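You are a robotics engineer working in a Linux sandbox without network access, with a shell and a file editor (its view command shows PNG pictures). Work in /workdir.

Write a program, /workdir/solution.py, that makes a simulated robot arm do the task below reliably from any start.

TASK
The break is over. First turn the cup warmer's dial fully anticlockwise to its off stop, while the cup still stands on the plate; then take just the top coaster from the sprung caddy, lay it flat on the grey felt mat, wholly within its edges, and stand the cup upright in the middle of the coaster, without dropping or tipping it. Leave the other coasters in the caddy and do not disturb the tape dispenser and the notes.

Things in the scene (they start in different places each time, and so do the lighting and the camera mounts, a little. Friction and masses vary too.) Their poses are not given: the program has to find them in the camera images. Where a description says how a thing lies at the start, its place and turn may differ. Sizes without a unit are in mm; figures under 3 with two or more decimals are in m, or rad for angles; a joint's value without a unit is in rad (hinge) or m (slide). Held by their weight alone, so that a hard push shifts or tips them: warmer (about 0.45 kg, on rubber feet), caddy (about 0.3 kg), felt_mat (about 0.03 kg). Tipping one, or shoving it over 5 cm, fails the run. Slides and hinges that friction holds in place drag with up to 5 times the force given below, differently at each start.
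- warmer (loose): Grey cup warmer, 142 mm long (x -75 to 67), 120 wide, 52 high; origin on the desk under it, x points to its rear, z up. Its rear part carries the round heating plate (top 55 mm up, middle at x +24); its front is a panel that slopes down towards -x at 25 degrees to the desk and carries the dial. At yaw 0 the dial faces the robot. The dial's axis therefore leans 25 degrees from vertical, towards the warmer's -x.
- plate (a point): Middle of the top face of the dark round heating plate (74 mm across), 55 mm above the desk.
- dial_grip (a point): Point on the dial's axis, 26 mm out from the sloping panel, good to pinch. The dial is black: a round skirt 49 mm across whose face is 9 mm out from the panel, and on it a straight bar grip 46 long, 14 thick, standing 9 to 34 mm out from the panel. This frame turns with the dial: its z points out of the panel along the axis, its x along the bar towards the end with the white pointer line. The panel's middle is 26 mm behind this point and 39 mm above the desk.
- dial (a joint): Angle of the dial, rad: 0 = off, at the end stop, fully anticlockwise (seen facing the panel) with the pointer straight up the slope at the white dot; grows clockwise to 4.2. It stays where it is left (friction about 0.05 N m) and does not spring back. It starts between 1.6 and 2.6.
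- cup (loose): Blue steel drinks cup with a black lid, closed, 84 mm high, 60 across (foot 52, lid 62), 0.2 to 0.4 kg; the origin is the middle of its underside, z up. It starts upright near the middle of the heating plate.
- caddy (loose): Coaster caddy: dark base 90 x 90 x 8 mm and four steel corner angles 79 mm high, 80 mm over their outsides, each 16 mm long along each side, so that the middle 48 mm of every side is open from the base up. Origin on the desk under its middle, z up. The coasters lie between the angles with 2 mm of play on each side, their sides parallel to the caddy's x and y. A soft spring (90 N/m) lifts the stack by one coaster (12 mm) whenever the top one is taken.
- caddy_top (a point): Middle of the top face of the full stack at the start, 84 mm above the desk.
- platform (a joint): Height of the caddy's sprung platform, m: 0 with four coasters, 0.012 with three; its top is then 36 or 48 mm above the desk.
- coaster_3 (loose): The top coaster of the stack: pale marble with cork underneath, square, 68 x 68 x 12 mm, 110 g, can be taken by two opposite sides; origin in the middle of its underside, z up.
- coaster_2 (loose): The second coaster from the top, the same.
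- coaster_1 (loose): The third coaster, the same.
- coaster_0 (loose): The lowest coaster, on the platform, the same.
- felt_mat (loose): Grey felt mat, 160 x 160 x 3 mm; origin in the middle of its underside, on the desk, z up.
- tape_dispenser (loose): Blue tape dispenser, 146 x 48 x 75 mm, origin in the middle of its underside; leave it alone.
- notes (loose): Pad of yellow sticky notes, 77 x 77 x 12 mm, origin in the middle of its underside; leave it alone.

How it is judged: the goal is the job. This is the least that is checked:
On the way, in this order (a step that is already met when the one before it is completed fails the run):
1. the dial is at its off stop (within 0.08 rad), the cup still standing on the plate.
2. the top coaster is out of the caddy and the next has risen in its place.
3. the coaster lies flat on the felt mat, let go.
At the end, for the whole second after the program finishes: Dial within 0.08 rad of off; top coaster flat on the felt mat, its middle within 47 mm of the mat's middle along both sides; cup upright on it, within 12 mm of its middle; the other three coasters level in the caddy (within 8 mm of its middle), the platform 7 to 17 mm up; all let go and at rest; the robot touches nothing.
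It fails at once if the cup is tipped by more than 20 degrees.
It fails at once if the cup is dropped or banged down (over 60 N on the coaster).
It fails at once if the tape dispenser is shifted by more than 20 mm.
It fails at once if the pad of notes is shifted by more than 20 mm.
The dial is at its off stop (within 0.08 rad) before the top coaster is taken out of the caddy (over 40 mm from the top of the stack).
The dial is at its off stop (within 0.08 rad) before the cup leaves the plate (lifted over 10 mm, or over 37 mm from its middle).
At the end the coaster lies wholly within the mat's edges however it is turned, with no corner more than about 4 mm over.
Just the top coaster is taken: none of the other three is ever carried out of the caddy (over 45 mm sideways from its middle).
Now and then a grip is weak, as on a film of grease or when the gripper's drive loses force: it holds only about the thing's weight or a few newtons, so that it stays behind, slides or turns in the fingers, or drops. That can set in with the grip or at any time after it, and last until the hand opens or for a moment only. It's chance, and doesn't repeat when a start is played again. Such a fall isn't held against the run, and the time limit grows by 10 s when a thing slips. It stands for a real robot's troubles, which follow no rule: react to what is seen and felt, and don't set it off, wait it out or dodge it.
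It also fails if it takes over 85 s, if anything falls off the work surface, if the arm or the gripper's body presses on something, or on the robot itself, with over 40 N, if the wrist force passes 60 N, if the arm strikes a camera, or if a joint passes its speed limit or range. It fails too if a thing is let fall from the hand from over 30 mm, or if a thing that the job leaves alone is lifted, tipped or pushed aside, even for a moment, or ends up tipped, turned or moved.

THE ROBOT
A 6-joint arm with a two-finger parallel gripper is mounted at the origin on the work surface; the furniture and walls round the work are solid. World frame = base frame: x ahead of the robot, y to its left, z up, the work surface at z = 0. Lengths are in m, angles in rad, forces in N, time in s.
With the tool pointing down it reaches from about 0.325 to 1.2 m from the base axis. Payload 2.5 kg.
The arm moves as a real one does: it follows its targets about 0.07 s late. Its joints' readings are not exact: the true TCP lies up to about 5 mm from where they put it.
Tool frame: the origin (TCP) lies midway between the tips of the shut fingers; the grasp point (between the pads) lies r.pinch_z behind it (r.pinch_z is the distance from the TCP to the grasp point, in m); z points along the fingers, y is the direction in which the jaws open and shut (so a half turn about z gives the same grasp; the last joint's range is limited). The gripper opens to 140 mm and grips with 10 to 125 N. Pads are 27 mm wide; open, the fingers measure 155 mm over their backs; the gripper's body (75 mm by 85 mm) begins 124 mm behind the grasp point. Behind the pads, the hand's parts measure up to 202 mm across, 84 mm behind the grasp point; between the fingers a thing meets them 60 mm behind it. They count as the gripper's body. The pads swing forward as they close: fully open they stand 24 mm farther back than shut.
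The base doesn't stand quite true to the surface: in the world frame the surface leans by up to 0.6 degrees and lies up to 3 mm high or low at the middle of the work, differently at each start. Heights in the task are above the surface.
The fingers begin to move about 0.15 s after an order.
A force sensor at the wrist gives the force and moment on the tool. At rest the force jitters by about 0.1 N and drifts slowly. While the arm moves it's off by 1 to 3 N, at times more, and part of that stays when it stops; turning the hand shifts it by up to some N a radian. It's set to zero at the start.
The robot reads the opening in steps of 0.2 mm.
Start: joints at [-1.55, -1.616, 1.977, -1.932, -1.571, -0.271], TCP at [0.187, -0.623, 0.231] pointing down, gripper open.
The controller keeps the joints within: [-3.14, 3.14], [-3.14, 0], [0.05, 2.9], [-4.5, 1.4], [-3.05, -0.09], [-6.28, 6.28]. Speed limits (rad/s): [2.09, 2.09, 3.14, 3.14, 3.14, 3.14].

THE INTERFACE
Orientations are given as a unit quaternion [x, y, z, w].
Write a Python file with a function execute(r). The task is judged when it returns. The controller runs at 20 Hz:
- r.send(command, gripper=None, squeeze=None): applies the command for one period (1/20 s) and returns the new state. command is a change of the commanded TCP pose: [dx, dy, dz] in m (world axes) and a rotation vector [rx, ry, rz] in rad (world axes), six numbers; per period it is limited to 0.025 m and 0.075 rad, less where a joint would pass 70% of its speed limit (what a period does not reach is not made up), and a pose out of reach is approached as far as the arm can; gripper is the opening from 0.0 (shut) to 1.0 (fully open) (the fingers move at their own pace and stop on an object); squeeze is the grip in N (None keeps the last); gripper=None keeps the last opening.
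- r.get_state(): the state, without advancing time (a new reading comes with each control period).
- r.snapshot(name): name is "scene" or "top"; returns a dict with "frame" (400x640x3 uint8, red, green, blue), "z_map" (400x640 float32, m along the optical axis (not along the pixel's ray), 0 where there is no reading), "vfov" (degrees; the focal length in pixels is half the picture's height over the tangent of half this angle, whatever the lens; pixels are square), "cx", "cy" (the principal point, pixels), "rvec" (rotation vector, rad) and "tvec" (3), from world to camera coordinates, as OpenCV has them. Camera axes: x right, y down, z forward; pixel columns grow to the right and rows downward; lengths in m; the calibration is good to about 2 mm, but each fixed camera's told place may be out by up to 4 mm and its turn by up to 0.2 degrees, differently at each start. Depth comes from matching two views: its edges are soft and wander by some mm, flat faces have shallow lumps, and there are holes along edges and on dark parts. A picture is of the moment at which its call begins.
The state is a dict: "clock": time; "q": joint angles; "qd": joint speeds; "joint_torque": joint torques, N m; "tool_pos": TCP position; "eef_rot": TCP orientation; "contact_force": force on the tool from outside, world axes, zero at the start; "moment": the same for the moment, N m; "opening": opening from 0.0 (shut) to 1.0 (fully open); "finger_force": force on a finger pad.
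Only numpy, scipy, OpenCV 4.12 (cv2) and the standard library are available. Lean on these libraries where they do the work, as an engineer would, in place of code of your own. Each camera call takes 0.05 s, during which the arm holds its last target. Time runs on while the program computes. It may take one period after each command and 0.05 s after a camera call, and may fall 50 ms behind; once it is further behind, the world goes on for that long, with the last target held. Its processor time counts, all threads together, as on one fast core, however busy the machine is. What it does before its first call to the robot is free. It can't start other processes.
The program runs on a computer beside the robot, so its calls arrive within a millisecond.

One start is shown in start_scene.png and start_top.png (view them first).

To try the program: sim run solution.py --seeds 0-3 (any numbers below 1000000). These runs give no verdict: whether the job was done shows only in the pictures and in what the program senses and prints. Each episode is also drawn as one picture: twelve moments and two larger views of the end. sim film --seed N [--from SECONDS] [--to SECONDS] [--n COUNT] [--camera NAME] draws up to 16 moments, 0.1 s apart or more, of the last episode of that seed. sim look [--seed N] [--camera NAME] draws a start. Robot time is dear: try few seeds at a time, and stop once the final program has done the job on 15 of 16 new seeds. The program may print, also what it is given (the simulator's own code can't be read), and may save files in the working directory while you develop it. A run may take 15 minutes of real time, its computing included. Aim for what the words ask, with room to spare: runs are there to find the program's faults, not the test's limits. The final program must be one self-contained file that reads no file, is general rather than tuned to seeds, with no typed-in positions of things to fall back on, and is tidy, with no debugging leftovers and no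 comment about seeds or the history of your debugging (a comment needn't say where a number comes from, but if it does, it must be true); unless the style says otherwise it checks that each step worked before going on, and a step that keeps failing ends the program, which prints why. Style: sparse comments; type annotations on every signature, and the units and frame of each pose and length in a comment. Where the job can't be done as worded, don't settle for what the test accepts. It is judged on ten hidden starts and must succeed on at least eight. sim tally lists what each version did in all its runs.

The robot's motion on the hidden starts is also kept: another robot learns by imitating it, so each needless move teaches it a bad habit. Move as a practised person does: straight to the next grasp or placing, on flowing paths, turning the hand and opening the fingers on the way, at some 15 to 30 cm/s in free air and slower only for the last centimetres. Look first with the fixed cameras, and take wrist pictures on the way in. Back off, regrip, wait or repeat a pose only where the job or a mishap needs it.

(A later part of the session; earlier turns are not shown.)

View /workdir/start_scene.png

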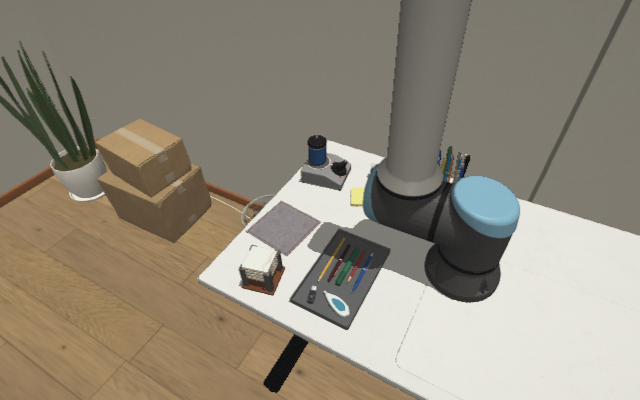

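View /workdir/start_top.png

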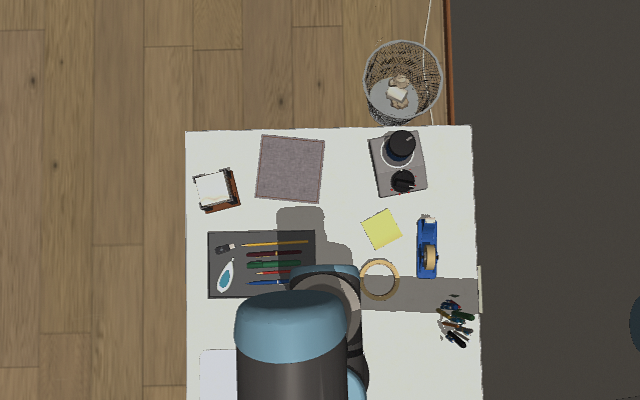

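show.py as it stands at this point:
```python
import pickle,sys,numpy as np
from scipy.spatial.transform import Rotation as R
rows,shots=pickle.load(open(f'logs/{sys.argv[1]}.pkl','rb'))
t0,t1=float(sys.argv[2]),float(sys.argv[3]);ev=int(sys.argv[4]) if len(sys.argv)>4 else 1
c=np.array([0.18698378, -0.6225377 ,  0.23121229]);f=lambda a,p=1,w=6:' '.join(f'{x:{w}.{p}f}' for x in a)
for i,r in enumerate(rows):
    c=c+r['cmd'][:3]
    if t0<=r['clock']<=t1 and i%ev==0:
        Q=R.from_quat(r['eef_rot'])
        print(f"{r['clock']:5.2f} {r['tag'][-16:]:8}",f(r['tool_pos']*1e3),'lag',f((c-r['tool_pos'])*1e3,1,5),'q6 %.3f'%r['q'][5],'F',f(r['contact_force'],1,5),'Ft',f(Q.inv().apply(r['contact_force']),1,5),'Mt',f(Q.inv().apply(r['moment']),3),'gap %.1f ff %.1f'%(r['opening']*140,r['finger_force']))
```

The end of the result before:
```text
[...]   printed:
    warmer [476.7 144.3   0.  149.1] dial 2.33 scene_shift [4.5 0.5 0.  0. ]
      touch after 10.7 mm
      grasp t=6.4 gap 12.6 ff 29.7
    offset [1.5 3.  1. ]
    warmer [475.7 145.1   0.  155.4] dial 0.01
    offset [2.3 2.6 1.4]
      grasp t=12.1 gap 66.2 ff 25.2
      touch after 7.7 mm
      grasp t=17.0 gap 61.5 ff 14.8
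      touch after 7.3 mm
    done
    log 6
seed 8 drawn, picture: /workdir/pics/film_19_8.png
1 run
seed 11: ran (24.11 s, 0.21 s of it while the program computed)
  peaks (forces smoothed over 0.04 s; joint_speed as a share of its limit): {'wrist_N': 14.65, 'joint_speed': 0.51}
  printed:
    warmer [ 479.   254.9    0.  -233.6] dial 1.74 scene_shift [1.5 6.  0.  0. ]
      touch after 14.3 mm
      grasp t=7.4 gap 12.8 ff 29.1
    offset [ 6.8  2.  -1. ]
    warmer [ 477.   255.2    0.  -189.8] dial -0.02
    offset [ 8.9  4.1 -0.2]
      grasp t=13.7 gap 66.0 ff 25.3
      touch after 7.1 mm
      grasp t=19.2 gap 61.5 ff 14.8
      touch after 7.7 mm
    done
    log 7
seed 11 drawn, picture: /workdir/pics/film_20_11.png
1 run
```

```bash
cd /workdir; python3 show.py 4 11.3 14 | cut -c1-6,23-; echo; python3 show.py 7 7.0 10.2 2 | cut -c1-6,23-;echo;  python3 show.py 4 4.8 8.6 2 | cut -c1-6,23-; sim film --seed 4 --from 12.6 --to 13.47 --n 8
```

```text
11.34  271.3   77.6 lag  -0.0   0.0  -0.0 q6 0.231 F   1.2  -0.5   0.2 Ft   1.2   0.4  -0.2 Mt  0.010  0.021 -0.010 gap 80.1 ff 0.0
11.39  271.3   77.6 lag  -0.0   0.0  -0.0 q6 0.231 F   1.3  -0.4  -0.0 Ft   1.3   0.4   0.0 Mt -0.004  0.043 -0.015 gap 76.3 ff 0.0
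11.44  271.3   77.6 lag  -0.0  -0.0  -0.0 q6 0.231 F   1.3  -0.3   0.0 Ft   1.3   0.3  -0.0 Mt -0.001  0.035 -0.013 gap 72.2 ff 0.0
11.49  271.4   77.7 lag  -0.0  -0.1  -0.0 q6 0.231 F   1.6  -0.5  -0.0 Ft   1.6   0.4   0.0 Mt  0.002  0.047 -0.009 gap 68.2 ff 0.0
11.54  271.3   77.6 lag  -0.0  -0.0  -0.0 q6 0.231 F   1.2   0.1   0.2 Ft   1.2  -0.2  -0.2 Mt  0.166  0.017 -0.018 gap 65.9 ff 25.4
11.59  271.3   77.7 lag  -0.0  -0.0  -0.0 q6 0.231 F   1.1   0.0   0.4 Ft   1.1  -0.1  -0.4 Mt  0.142  0.006 -0.013 gap 65.9 ff 25.3
11.64   479.1  271.3   77.8 lag   0.1  -0.0   1.1 q6 0.231 F   1.9   0.3  -1.2 Ft   1.9  -0.3   1.2 Mt  0.283  0.160 -0.034 gap 65.9 ff 25.4
11.69   479.0  271.3   78.7 lag   0.1  -0.0   2.3 q6 0.231 F   1.6   0.6  -1.3 Ft   1.6  -0.6   1.3 Mt  0.348  0.122 -0.012 gap 65.9 ff 25.4
11.74   478.9  271.3   80.7 lag   0.2  -0.0   4.4 q6 0.231 F   1.5   1.3  -2.2 Ft   1.5  -1.3   2.2 Mt  0.462  0.098 -0.010 gap 65.9 ff 25.5
11.79   478.8  271.3   84.3 lag   0.4   0.0   6.7 q6 0.231 F   1.8   0.5  -2.5 Ft   1.8  -0.6   2.5 Mt  0.437  0.050 -0.007 gap 65.9 ff 25.5
11.84   478.7  271.2   89.6 lag   0.4   0.1   8.7 q6 0.231 F   1.0  -1.1  -2.3 Ft   1.1   1.1   2.3 Mt -0.016  0.028 -0.017 gap 65.9 ff 25.6
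11.89   478.8  271.1   96.4 lag   0.3  -0.5   8.8 q6 0.231 F   0.2  -0.5  -0.2 Ft   0.2   0.4   0.2 Mt  0.042  0.029 -0.015 gap 65.9 ff 25.6
11.94   479.0  270.4  103.3 lag   0.0  -2.5   6.6 q6 0.230 F   1.5   0.1   1.3 Ft   1.4  -0.1  -1.3 Mt  0.169  0.051 -0.001 gap 65.9 ff 25.6
11.99   479.2  268.2  108.7 lag  -0.3  -4.7   4.0 q6 0.225 F   2.1   0.4   1.0 Ft   2.1  -0.5  -1.0 Mt  0.208  0.070 -0.010 gap 65.9 ff 25.6
12.04   479.2  264.2  112.1 lag  -0.5  -7.3   1.5 q6 0.217 F   1.6   0.3   0.3 Ft   1.6  -0.3  -0.3 Mt  0.224  0.053 -0.016 gap 65.9 ff 25.6
12.09   479.1  258.1  113.6 lag  -0.6  -9.5   0.0 q6 0.206 F   1.8   0.7   0.5 Ft   1.8  -0.8  -0.5 Mt  0.202  0.063 -0.005 gap 65.9 ff 25.6
12.14   478.7  250.1  113.8 lag  -0.5 -11.6  -0.2 q6 0.190 F   1.6   0.1  -0.8 Ft   1.6  -0.2   0.8 Mt  0.178  0.045 -0.011 gap 65.9 ff 25.6
12.19   478.3  240.4  113.7 lag  -0.4 -13.5  -0.1 q6 0.172 F   1.4   1.1  -0.6 Ft   1.4  -1.2   0.6 Mt  0.190  0.030 -0.021 gap 65.9 ff 25.6
12.24   477.9  229.0  113.6 lag  -0.4 -15.4  -0.0 q6 0.149 F   2.0   1.8  -1.6 Ft   2.0  -1.8   1.6 Mt  0.170  0.031 -0.013 gap 65.9 ff 25.6
12.29   477.6  216.3  113.6 lag  -0.5 -16.3   0.0 q6 0.124 F   0.5   0.6  -2.2 Ft   0.5  -0.6   2.2 Mt  0.062  0.036 -0.011 gap 65.9 ff 25.6
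12.34   477.2  202.8  113.6 lag  -0.5 -16.5   0.1 q6 0.097 F   2.0  -0.4  -0.1 Ft   2.0   0.3   0.1 Mt -0.008  0.044 -0.008 gap 65.9 ff 25.6
12.39   476.8  189.1  113.6 lag  -0.5 -16.5   0.1 q6 0.069 F   1.4  -1.4  -0.5 Ft   1.4   1.4   0.5 Mt -0.001  0.042 -0.015 gap 65.9 ff 25.6
12.44   476.4  175.4  113.6 lag  -0.5 -16.4   0.1 q6 0.040 F   0.8  -0.5  -1.4 Ft   0.8   0.5   1.4 Mt -0.003  0.040 -0.022 gap 65.9 ff 25.6
12.49   476.0  161.8  113.6 lag  -0.5 -16.4  -0.0 q6 0.012 F   0.8  -1.9  -1.5 Ft   0.8   1.8   1.5 Mt -0.006  0.048 -0.020 gap 65.9 ff 25.6
12.54   475.6  148.1  113.4 lag  -0.5 -16.4  -0.8 q6 -0.018 F   1.9  -1.5  -0.8 Ft   1.9   1.4   0.8 Mt -0.003  0.046 -0.007 gap 65.9 ff 25.6
12.59   475.4  134.5  112.6 lag  -0.6 -16.2  -2.4 q6 -0.047 F   1.8   0.5  -0.4 Ft   1.8  -0.6   0.4 Mt -0.032  0.053  0.000 gap 65.9 ff 25.6
12.64   475.1  121.1  110.6 lag  -0.7 -15.5  -4.5 q6 -0.076 F   1.4  -0.7   0.5 Ft   1.4   0.6  -0.5 Mt -0.078  0.062 -0.016 gap 65.9 ff 25.6
12.69   474.8  108.4  106.8 lag  -0.7 -13.5  -6.6 q6 -0.103 F   2.5  -0.8   0.2 Ft   2.6   0.7  -0.2 Mt -0.193  0.049 -0.023 gap 65.9 ff 25.6
12.74   474.5   97.3  101.4 lag  -0.7 -11.1  -8.4 q6 -0.127 F   0.2  -1.2   0.1 Ft   0.2   1.2  -0.1 Mt -0.226  0.047 -0.001 gap 65.9 ff 25.6
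12.79   474.3   88.2   94.5 lag  -0.6  -8.7 -10.3 q6 -0.147 F   2.1  -1.7   0.4 Ft   2.2   1.6  -0.4 Mt -0.220  0.039 -0.013 gap 65.9 ff 25.6
12.84   474.1   81.0   86.0 lag  -0.6  -6.5 -12.3 q6 -0.163 F   1.7  -1.6   0.4 Ft   1.7   1.5  -0.4 Mt -0.203  0.057 -0.009 gap 65.9 ff 25.6
12.89   474.0   75.6   75.9 lag  -0.6  -4.3 -14.2 q6 -0.175 F   1.8  -2.0   0.4 Ft   1.8   1.9  -0.4 Mt -0.195  0.066 -0.019 gap 65.9 ff 25.6
12.94   473.8   72.2   64.3 lag  -0.4  -1.9 -14.1 q6 -0.182 F   1.0  -2.7  -1.8 Ft   1.1   2.6   1.8 Mt -0.238  0.051 -0.027 gap 65.9 ff 25.6
12.99   473.5   70.5   52.9 lag  -0.1  -0.4 -12.4 q6 -0.186 F   2.0  -1.5  -1.9 Ft   2.1   1.4   1.9 Mt -0.152  0.025 -0.011 gap 65.9 ff 25.6
13.04   473.2   70.1   42.6 lag   0.2   0.0 -10.2 q6 -0.187 F   1.8  -0.9  -2.1 Ft   1.8   0.8   2.1 Mt -0.061  0.022 -0.012 gap 65.9 ff 25.6
13.09   473.0   70.1   34.1 lag   0.3   0.0  -8.1 q6 -0.187 F   1.4  -0.1  -2.3 Ft   1.4   0.0   2.3 Mt -0.016  0.040 -0.022 gap 65.9 ff 25.6
13.14   472.9   70.1   27.3 lag   0.4  -0.0  -6.0 q6 -0.188 F   1.5  -0.5  -2.8 Ft   1.5   0.4   2.8 Mt -0.003  0.043 -0.011 gap 65.9 ff 25.6
13.19   473.0   70.2   22.3 lag   0.4  -0.0  -3.9 q6 -0.188 F   1.2  -0.3  -2.6 Ft   1.2   0.3   2.6 Mt -0.007  0.061 -0.013 gap 65.9 ff 25.6
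13.24   472.9   70.2   18.8 lag   0.5  -0.1  -2.1 q6 -0.188 F   1.1  -0.0  -2.3 Ft   1.1  -0.0   2.3 Mt  0.002  0.012  0.005 gap 65.9 ff 25.6
13.29 2.9   70.2   17.0 lag   0.4  -0.1  -0.8 q6 -0.188 F   1.4   0.1  -2.0 Ft   1.4  -0.2   2.0 Mt -0.013  0.034 -0.009 gap 65.9 ff 25.4
13.34 3.0   70.2   16.0 lag   0.4  -0.1  -0.5 q6 -0.188 F   0.9  -0.2  -0.8 Ft   0.9   0.2   0.8 Mt -0.004  0.035 -0.010 gap 66.7 ff 14.2
13.39 3.2   70.2   15.5 lag   0.2  -0.0  -0.5 q6 -0.188 F   1.3  -0.1  -0.7 Ft   1.3   0.1   0.7 Mt -0.015  0.038 -0.005 gap 67.0 ff 9.7
13.44 4.2   70.2   15.6 lag  -0.8  -0.0  -1.3 q6 -0.188 F  -7.1  18.2  76.3 Ft  -7.6 -17.9 -76.3 Mt  5.786 -3.528 -0.190 gap 54.9 ff 37.5

 7.01  266.7   46.6 lag  -0.2   0.0  -0.2 q6 2.313 F   1.2  -1.6   0.2 Ft   1.0  -1.7   0.4 Mt -0.029  0.483  0.055 gap 21.5 ff 1.4
 7.11  265.7   47.7 lag   1.6  -0.5   0.5 q6 2.309 F  -1.8  -0.2  -0.0 Ft   0.8   1.4  -0.7 Mt -0.994  0.231  0.001 gap 18.5 ff 0.0
 7.21  265.2   48.1 lag   0.3  -0.0   0.1 q6 2.307 F  -3.1   0.7  -0.8 Ft   0.6   3.1  -0.6 Mt -1.804  0.321  0.063 gap 15.6 ff 1.3
 7.31  265.1   48.1 lag   0.0   0.1   0.0 q6 2.306 F  -6.2  -0.9   4.9 Ft   2.8   2.8  -6.9 Mt -1.521  1.108  0.214 gap 13.3 ff 21.4
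 7.41  265.1   48.2 lag   0.0   0.1  -0.0 q6 2.306 F  -5.2  -1.5   4.4 Ft   3.0   2.0  -6.0 Mt -1.223  1.117  0.205 gap 12.8 ff 29.1
 7.51   433.0  265.1   48.3 lag  -0.1   0.0   0.0 q6 2.298 F  -1.5  -0.5   0.3 Ft   1.0   0.9  -0.8 Mt -0.727  0.507  0.220 gap 12.8 ff 28.8
 7.61   433.0  265.0   48.4 lag  -0.1   0.0  -0.1 q6 2.261 F   0.2  -0.9  -1.6 Ft   0.8   0.2   1.6 Mt -0.319  0.317  0.239 gap 12.8 ff 28.8
 7.71   433.3  264.9   48.5 lag  -0.2   0.0  -0.2 q6 2.192 F   1.3  -1.7   0.8 Ft   1.2  -1.9  -0.1 Mt  0.131  0.467  0.255 gap 12.8 ff 29.0
 7.81   433.6  264.9   48.7 lag  -0.4  -0.0  -0.4 q6 2.092 F   2.6  -1.6   2.7 Ft   1.1  -3.8  -1.2 Mt  0.485  0.404  0.240 gap 12.8 ff 29.2
 7.91   433.9  264.8   49.0 lag  -0.5  -0.1  -0.5 q6 1.973 F   2.1  -2.0   2.6 Ft   2.0  -3.1  -1.3 Mt  0.740  0.237  0.254 gap 12.8 ff 29.3
 8.01   434.3  264.8   49.3 lag  -0.6  -0.2  -0.6 q6 1.853 F   3.0  -0.4   3.6 Ft   0.9  -4.2  -2.0 Mt  0.926  0.098  0.253 gap 12.8 ff 29.4
 8.11   434.7  264.7   49.6 lag  -0.7  -0.2  -0.7 q6 1.733 F   3.5   0.4   3.8 Ft   0.7  -4.7  -2.0 Mt  1.072 -0.038  0.255 gap 12.8 ff 29.4
 8.21   435.1  264.8   49.9 lag  -0.7  -0.3  -0.7 q6 1.612 F   3.4   0.7   4.6 Ft   1.1  -4.9  -2.9 Mt  1.154 -0.157  0.254 gap 12.8 ff 29.5
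 8.31   435.5  264.8   50.2 lag  -0.7  -0.3  -0.7 q6 1.492 F   3.9   1.4   4.4 Ft   1.2  -5.3  -2.5 Mt  1.206 -0.247  0.242 gap 12.8 ff 29.5
 8.41   435.9  264.9   50.4 lag  -0.7  -0.3  -0.7 q6 1.371 F   2.9   1.7   4.7 Ft   1.2  -4.7  -3.2 Mt  1.230 -0.343  0.252 gap 12.8 ff 29.5
 8.51   436.4  265.1   50.7 lag  -0.6  -0.2  -0.7 q6 1.251 F   3.0   2.1   3.3 Ft   1.0  -4.5  -1.9 Mt  1.194 -0.472  0.244 gap 12.8 ff 29.5
 8.61   436.8  265.4   50.9 lag  -0.5  -0.2  -0.6 q6 1.132 F   1.4   2.3   4.2 Ft   0.8  -3.6  -3.5 Mt  1.181 -0.672  0.249 gap 12.8 ff 29.5
 8.71   437.2  265.8   51.1 lag  -0.4  -0.2  -0.5 q6 1.012 F   0.6   2.9   3.5 Ft  -0.1  -3.3  -3.2 Mt  1.091 -0.762  0.238 gap 12.8 ff 29.5
 8.81   437.5  266.1   51.3 lag  -0.3  -0.1  -0.4 q6 0.892 F   0.7   2.2   3.4 Ft   0.7  -2.7  -3.0 Mt  0.987 -0.800  0.244 gap 12.8 ff 29.4
 8.91   437.9  266.6   51.4 lag  -0.2  -0.0  -0.3 q6 0.776 F   0.5   2.1   2.3 Ft   0.5  -2.3  -2.1 Mt  0.913 -0.891  0.235 gap 12.8 ff 29.3
 9.01   438.0  267.0   51.5 lag  -0.2  -0.1  -0.3 q6 0.694 F   0.5   1.9   1.6 Ft   0.4  -2.0  -1.5 Mt  0.869 -0.908  0.202 gap 12.8 ff 29.2
 9.11   438.2  267.3   51.5 lag  -0.2  -0.1  -0.2 q6 0.647 F   0.3   1.7   1.1 Ft   0.2  -1.8  -1.1 Mt  0.817 -0.901  0.204 gap 12.8 ff 29.2
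 9.21   438.2  267.4   51.5 lag  -0.2  -0.1  -0.2 q6 0.621 F   0.9   1.1   1.3 Ft   1.1  -1.3  -1.0 Mt  0.726 -0.888  0.204 gap 12.8 ff 29.1
 9.31   438.3  267.6   51.5 lag  -0.1  -0.1  -0.2 q6 0.601 F   0.1   1.8   1.3 Ft   0.2  -1.8  -1.3 Mt  0.562 -0.926  0.201 gap 12.8 ff 29.1
 9.41   438.3  267.7   51.5 lag  -0.1  -0.0  -0.1 q6 0.581 F   0.1   1.5   0.9 Ft   0.1  -1.5  -0.9 Mt  0.485 -0.908  0.207 gap 12.8 ff 29.1
 9.51   438.3  267.9   51.5 lag  -0.1  -0.0  -0.1 q6 0.561 F   0.3   1.0   0.6 Ft   0.3  -1.0  -0.5 Mt  0.407 -0.936  0.209 gap 12.8 ff 29.0
 9.61   438.4  268.0   51.5 lag  -0.1  -0.0  -0.1 q6 0.542 F  -0.3   1.0   1.1 Ft   0.1  -0.9  -1.2 Mt  0.346 -0.987  0.209 gap 12.8 ff 29.0
 9.71   438.4  268.1   51.5 lag  -0.1   0.0  -0.1 q6 0.522 F  -0.3   0.7   0.6 Ft  -0.1  -0.6  -0.8 Mt  0.309 -0.993  0.221 gap 12.8 ff 29.0
 9.81   438.5  268.2   51.5 lag  -0.1   0.1  -0.1 q6 0.502 F  -0.0  -1.6   1.3 Ft   0.8   1.6  -1.1 Mt -0.300 -0.855  0.380 gap 12.8 ff 31.4
 9.91   438.5  268.2   51.6 lag  -0.1   0.0  -0.1 q6 0.498 F   0.3  -1.4   0.8 Ft   0.8   1.4  -0.5 Mt -0.277 -0.691  0.313 gap 12.8 ff 30.5
10.01   438.5  268.2   51.5 lag  -0.0   0.0  -0.0 q6 0.500 F  -0.1   0.6   0.3 Ft  -0.1  -0.5  -0.4 Mt  0.081 -0.982 -0.001 gap 22.7 ff 0.0
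10.11 8.3  268.3   51.6 lag  -0.4   0.1   1.1 q6 0.500 F   0.2   0.4  -0.2 Ft   0.1  -0.5   0.2 Mt  0.067 -1.019  0.014 gap 38.0 ff 0.0

 4.89 -157.6   52.9 lag   1.5  -1.7   0.6 q6 1.573 F   0.1   2.4  -0.3 Ft  -1.3   2.0   0.1 Mt -0.831  0.655 -0.004 gap 21.5 ff 0.0
 4.99 -160.5   53.7 lag   0.0  -0.5  -0.1 q6 1.572 F   0.1   1.1  -0.5 Ft  -0.6   1.0   0.4 Mt -0.660  0.711 -0.000 gap 18.5 ff 0.0
 5.09 -161.0   53.5 lag   0.0  -0.0   0.1 q6 1.571 F  -1.6   3.5  -0.1 Ft  -0.8   3.7  -0.8 Mt -1.348  0.668  0.008 gap 15.6 ff 0.8
 5.19 -161.0   53.5 lag   0.0  -0.0   0.1 q6 1.571 F  -1.6   2.6   0.4 Ft  -0.3   2.8  -1.3 Mt -1.207  0.869  0.164 gap 13.1 ff 18.3
 5.29 -161.0   53.5 lag   0.0   0.0   0.0 q6 1.571 F  -2.2   2.6   1.5 Ft  -0.2   2.8  -2.5 Mt -1.217  0.913  0.131 gap 12.6 ff 29.5
 5.39   426.9 -161.0   53.6 lag  -0.0   0.0   0.0 q6 1.563 F   0.2   0.9  -1.4 Ft  -0.2   1.0   1.3 Mt -0.548  0.740  0.181 gap 12.6 ff 29.1
 5.49   426.9 -161.1   53.6 lag   0.0   0.0  -0.1 q6 1.526 F   1.4  -0.3  -2.0 Ft  -0.3  -0.4   2.5 Mt -0.224  0.804  0.197 gap 12.6 ff 29.2
 5.59   427.0 -161.3   53.7 lag  -0.1   0.2  -0.2 q6 1.457 F   2.0  -0.3  -0.2 Ft  -1.2  -1.3   1.1 Mt  0.089  0.678  0.202 gap 12.6 ff 29.3
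 5.69   427.2 -161.5   53.9 lag  -0.2   0.3  -0.4 q6 1.357 F   2.5  -1.5   1.4 Ft  -0.9  -3.2  -0.1 Mt  0.400  0.446  0.216 gap 12.6 ff 29.4
 5.79   427.5 -161.8   54.2 lag  -0.3   0.4  -0.5 q6 1.239 F   2.8  -1.3   3.2 Ft  -1.2  -4.0  -1.7 Mt  0.693  0.213  0.224 gap 12.6 ff 29.5
 5.89   427.7 -162.0   54.5 lag  -0.4   0.4  -0.6 q6 1.120 F   3.1  -1.6   3.0 Ft  -0.6  -4.4  -1.3 Mt  0.969 -0.007  0.220 gap 12.6 ff 29.6
 5.99   428.1 -162.2   54.8 lag  -0.4   0.5  -0.7 q6 1.000 F   4.0  -1.4   4.3 Ft  -0.7  -5.7  -2.1 Mt  1.205 -0.065  0.222 gap 12.6 ff 29.6
 6.09   428.4 -162.4   55.1 lag  -0.4   0.6  -0.8 q6 0.881 F   4.5  -0.5   4.8 Ft  -1.0  -6.0  -2.4 Mt  1.394 -0.099  0.229 gap 12.6 ff 29.7
 6.19   428.9 -162.5   55.4 lag  -0.4   0.6  -0.8 q6 0.762 F   4.0  -0.3   5.3 Ft  -0.4  -5.8  -3.1 Mt  1.492 -0.074  0.228 gap 12.6 ff 29.7
 6.29   429.4 -162.6   55.8 lag  -0.4   0.6  -0.7 q6 0.643 F   4.1  -0.4   5.6 Ft   0.4  -6.0  -3.4 Mt  1.553 -0.096  0.229 gap 12.6 ff 29.8
 6.39   429.9 -162.6   56.1 lag  -0.3   0.6  -0.7 q6 0.525 F   5.2  -0.4   5.2 Ft   1.3  -6.9  -2.5 Mt  1.528 -0.082  0.235 gap 12.6 ff 29.7
 6.49   430.5 -162.5   56.4 lag  -0.3   0.5  -0.6 q6 0.407 F   4.8   0.5   5.0 Ft   1.0  -6.4  -2.5 Mt  1.521 -0.096  0.234 gap 12.6 ff 29.7
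 6.59   431.2 -162.3   56.8 lag  -0.2   0.5  -0.6 q6 0.290 F   4.0   0.8   4.3 Ft   1.2  -5.4  -2.3 Mt  1.482 -0.128  0.224 gap 12.6 ff 29.7
 6.69   431.8 -162.0   57.1 lag  -0.1   0.5  -0.4 q6 0.172 F   4.5   0.6   3.9 Ft   2.0  -5.3  -1.8 Mt  1.364 -0.170  0.236 gap 12.6 ff 29.7
 6.79   432.5 -161.6   57.4 lag  -0.1   0.4  -0.3 q6 0.055 F   3.7   1.4   2.5 Ft   1.2  -4.4  -0.9 Mt  1.230 -0.238  0.223 gap 12.6 ff 29.6
 6.89   433.2 -161.2   57.6 lag   0.0   0.4  -0.2 q6 -0.061 F   3.3   2.2   4.0 Ft   1.4  -4.9  -2.5 Mt  1.019 -0.462  0.205 gap 12.6 ff 29.7
 6.99   433.8 -160.6   57.9 lag   0.1   0.4  -0.1 q6 -0.178 F   3.2   1.5   3.4 Ft   2.2  -4.0  -2.0 Mt  0.717 -0.703  0.214 gap 12.6 ff 29.7
 7.09   434.3 -160.0   58.1 lag   0.2   0.4  -0.0 q6 -0.295 F   1.7   0.0   0.8 Ft   1.5  -1.1  -0.1 Mt  0.354 -0.711  0.193 gap 12.6 ff 29.5
 7.19   434.8 -159.3   58.2 lag   0.2   0.4   0.0 q6 -0.411 F  -0.0  -0.0   1.7 Ft   0.7  -0.2  -1.5 Mt  0.164 -1.186  0.196 gap 12.6 ff 29.6
 7.29   435.2 -158.5   58.3 lag   0.2   0.4   0.1 q6 -0.526 F  -0.5   0.1   2.1 Ft   0.4  -0.1  -2.2 Mt  0.028 -1.534  0.173 gap 12.6 ff 29.6
 7.39   435.4 -158.0   58.4 lag   0.1   0.2   0.1 q6 -0.608 F   0.5  -1.5  -0.7 Ft   0.6   1.3   1.0 Mt -0.187 -1.225  0.190 gap 12.6 ff 29.4
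 7.49   435.5 -157.6   58.5 lag   0.1   0.1   0.1 q6 -0.655 F   0.2  -1.3  -0.5 Ft   0.3   1.2   0.7 Mt -0.172 -1.279  0.174 gap 12.6 ff 29.4
 7.59   435.6 -157.5   58.4 lag   0.1   0.0   0.1 q6 -0.682 F  -0.1  -1.4  -0.3 Ft   0.2   1.4   0.4 Mt -0.132 -1.315  0.162 gap 12.6 ff 29.4
 7.69   435.6 -157.3   58.4 lag   0.1   0.0   0.1 q6 -0.702 F   0.6  -0.6   0.3 Ft   0.7   0.4   0.0 Mt  0.077 -1.286  0.170 gap 12.6 ff 29.4
 7.79   435.6 -157.2   58.4 lag   0.1   0.0   0.1 q6 -0.722 F   1.5  -0.9  -0.4 Ft   1.3   0.5   1.1 Mt  0.093 -1.159  0.178 gap 12.6 ff 29.4
 7.89   435.7 -157.0   58.4 lag   0.1   0.0   0.1 q6 -0.741 F   1.0  -0.4  -0.1 Ft   0.9   0.2   0.6 Mt  0.109 -1.230  0.172 gap 12.6 ff 29.4
 7.99   435.7 -156.9   58.4 lag   0.1   0.1   0.1 q6 -0.761 F   0.1  -0.3   0.2 Ft   0.3   0.3  -0.1 Mt  0.074 -1.288  0.269 gap 12.6 ff 29.6
 8.09   435.9 -156.9   58.6 lag  -0.1   0.1  -0.1 q6 -0.778 F   1.8  -1.3   1.0 Ft   2.2   1.0  -0.1 Mt  0.081 -0.658  0.311 gap 12.6 ff 29.8
 8.19   435.9 -156.9   58.6 lag  -0.1   0.1  -0.1 q6 -0.773 F   2.0  -1.8   0.1 Ft   2.1   1.4   0.9 Mt -0.127 -0.705  0.146 gap 12.6 ff 29.4
 8.29   435.8 -156.8   58.5 lag  -0.0   0.0  -0.0 q6 -0.773 F   0.9  -0.4   0.1 Ft   0.9   0.2   0.3 Mt  0.046 -0.970 -0.006 gap 34.9 ff 0.0
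 8.39 5.2 -156.6   59.5 lag  -0.9   0.2   2.2 q6 -0.774 F   0.7  -0.1  -0.7 Ft   0.4  -0.1   1.0 Mt  0.045 -0.979  0.010 gap 38.0 ff 0.0
 8.49 2.6 -156.0   64.8 lag  -2.6   0.4   6.3 q6 -0.781 F   0.8   0.1  -1.1 Ft   0.2  -0.2   1.3 Mt  0.046 -0.983  0.009 gap 38.0 ff 0.0
 8.59 7.2 -154.8   76.5 lag  -4.3   0.8  10.2 q6 -0.797 F   0.8  -1.2  -1.8 Ft   0.2   1.0   2.1 Mt  0.044 -0.985 -0.005 gap 38.0 ff 0.0
picture: /workdir/pics/part_1_4.png
```

View /workdir/pics/part_1_4.png

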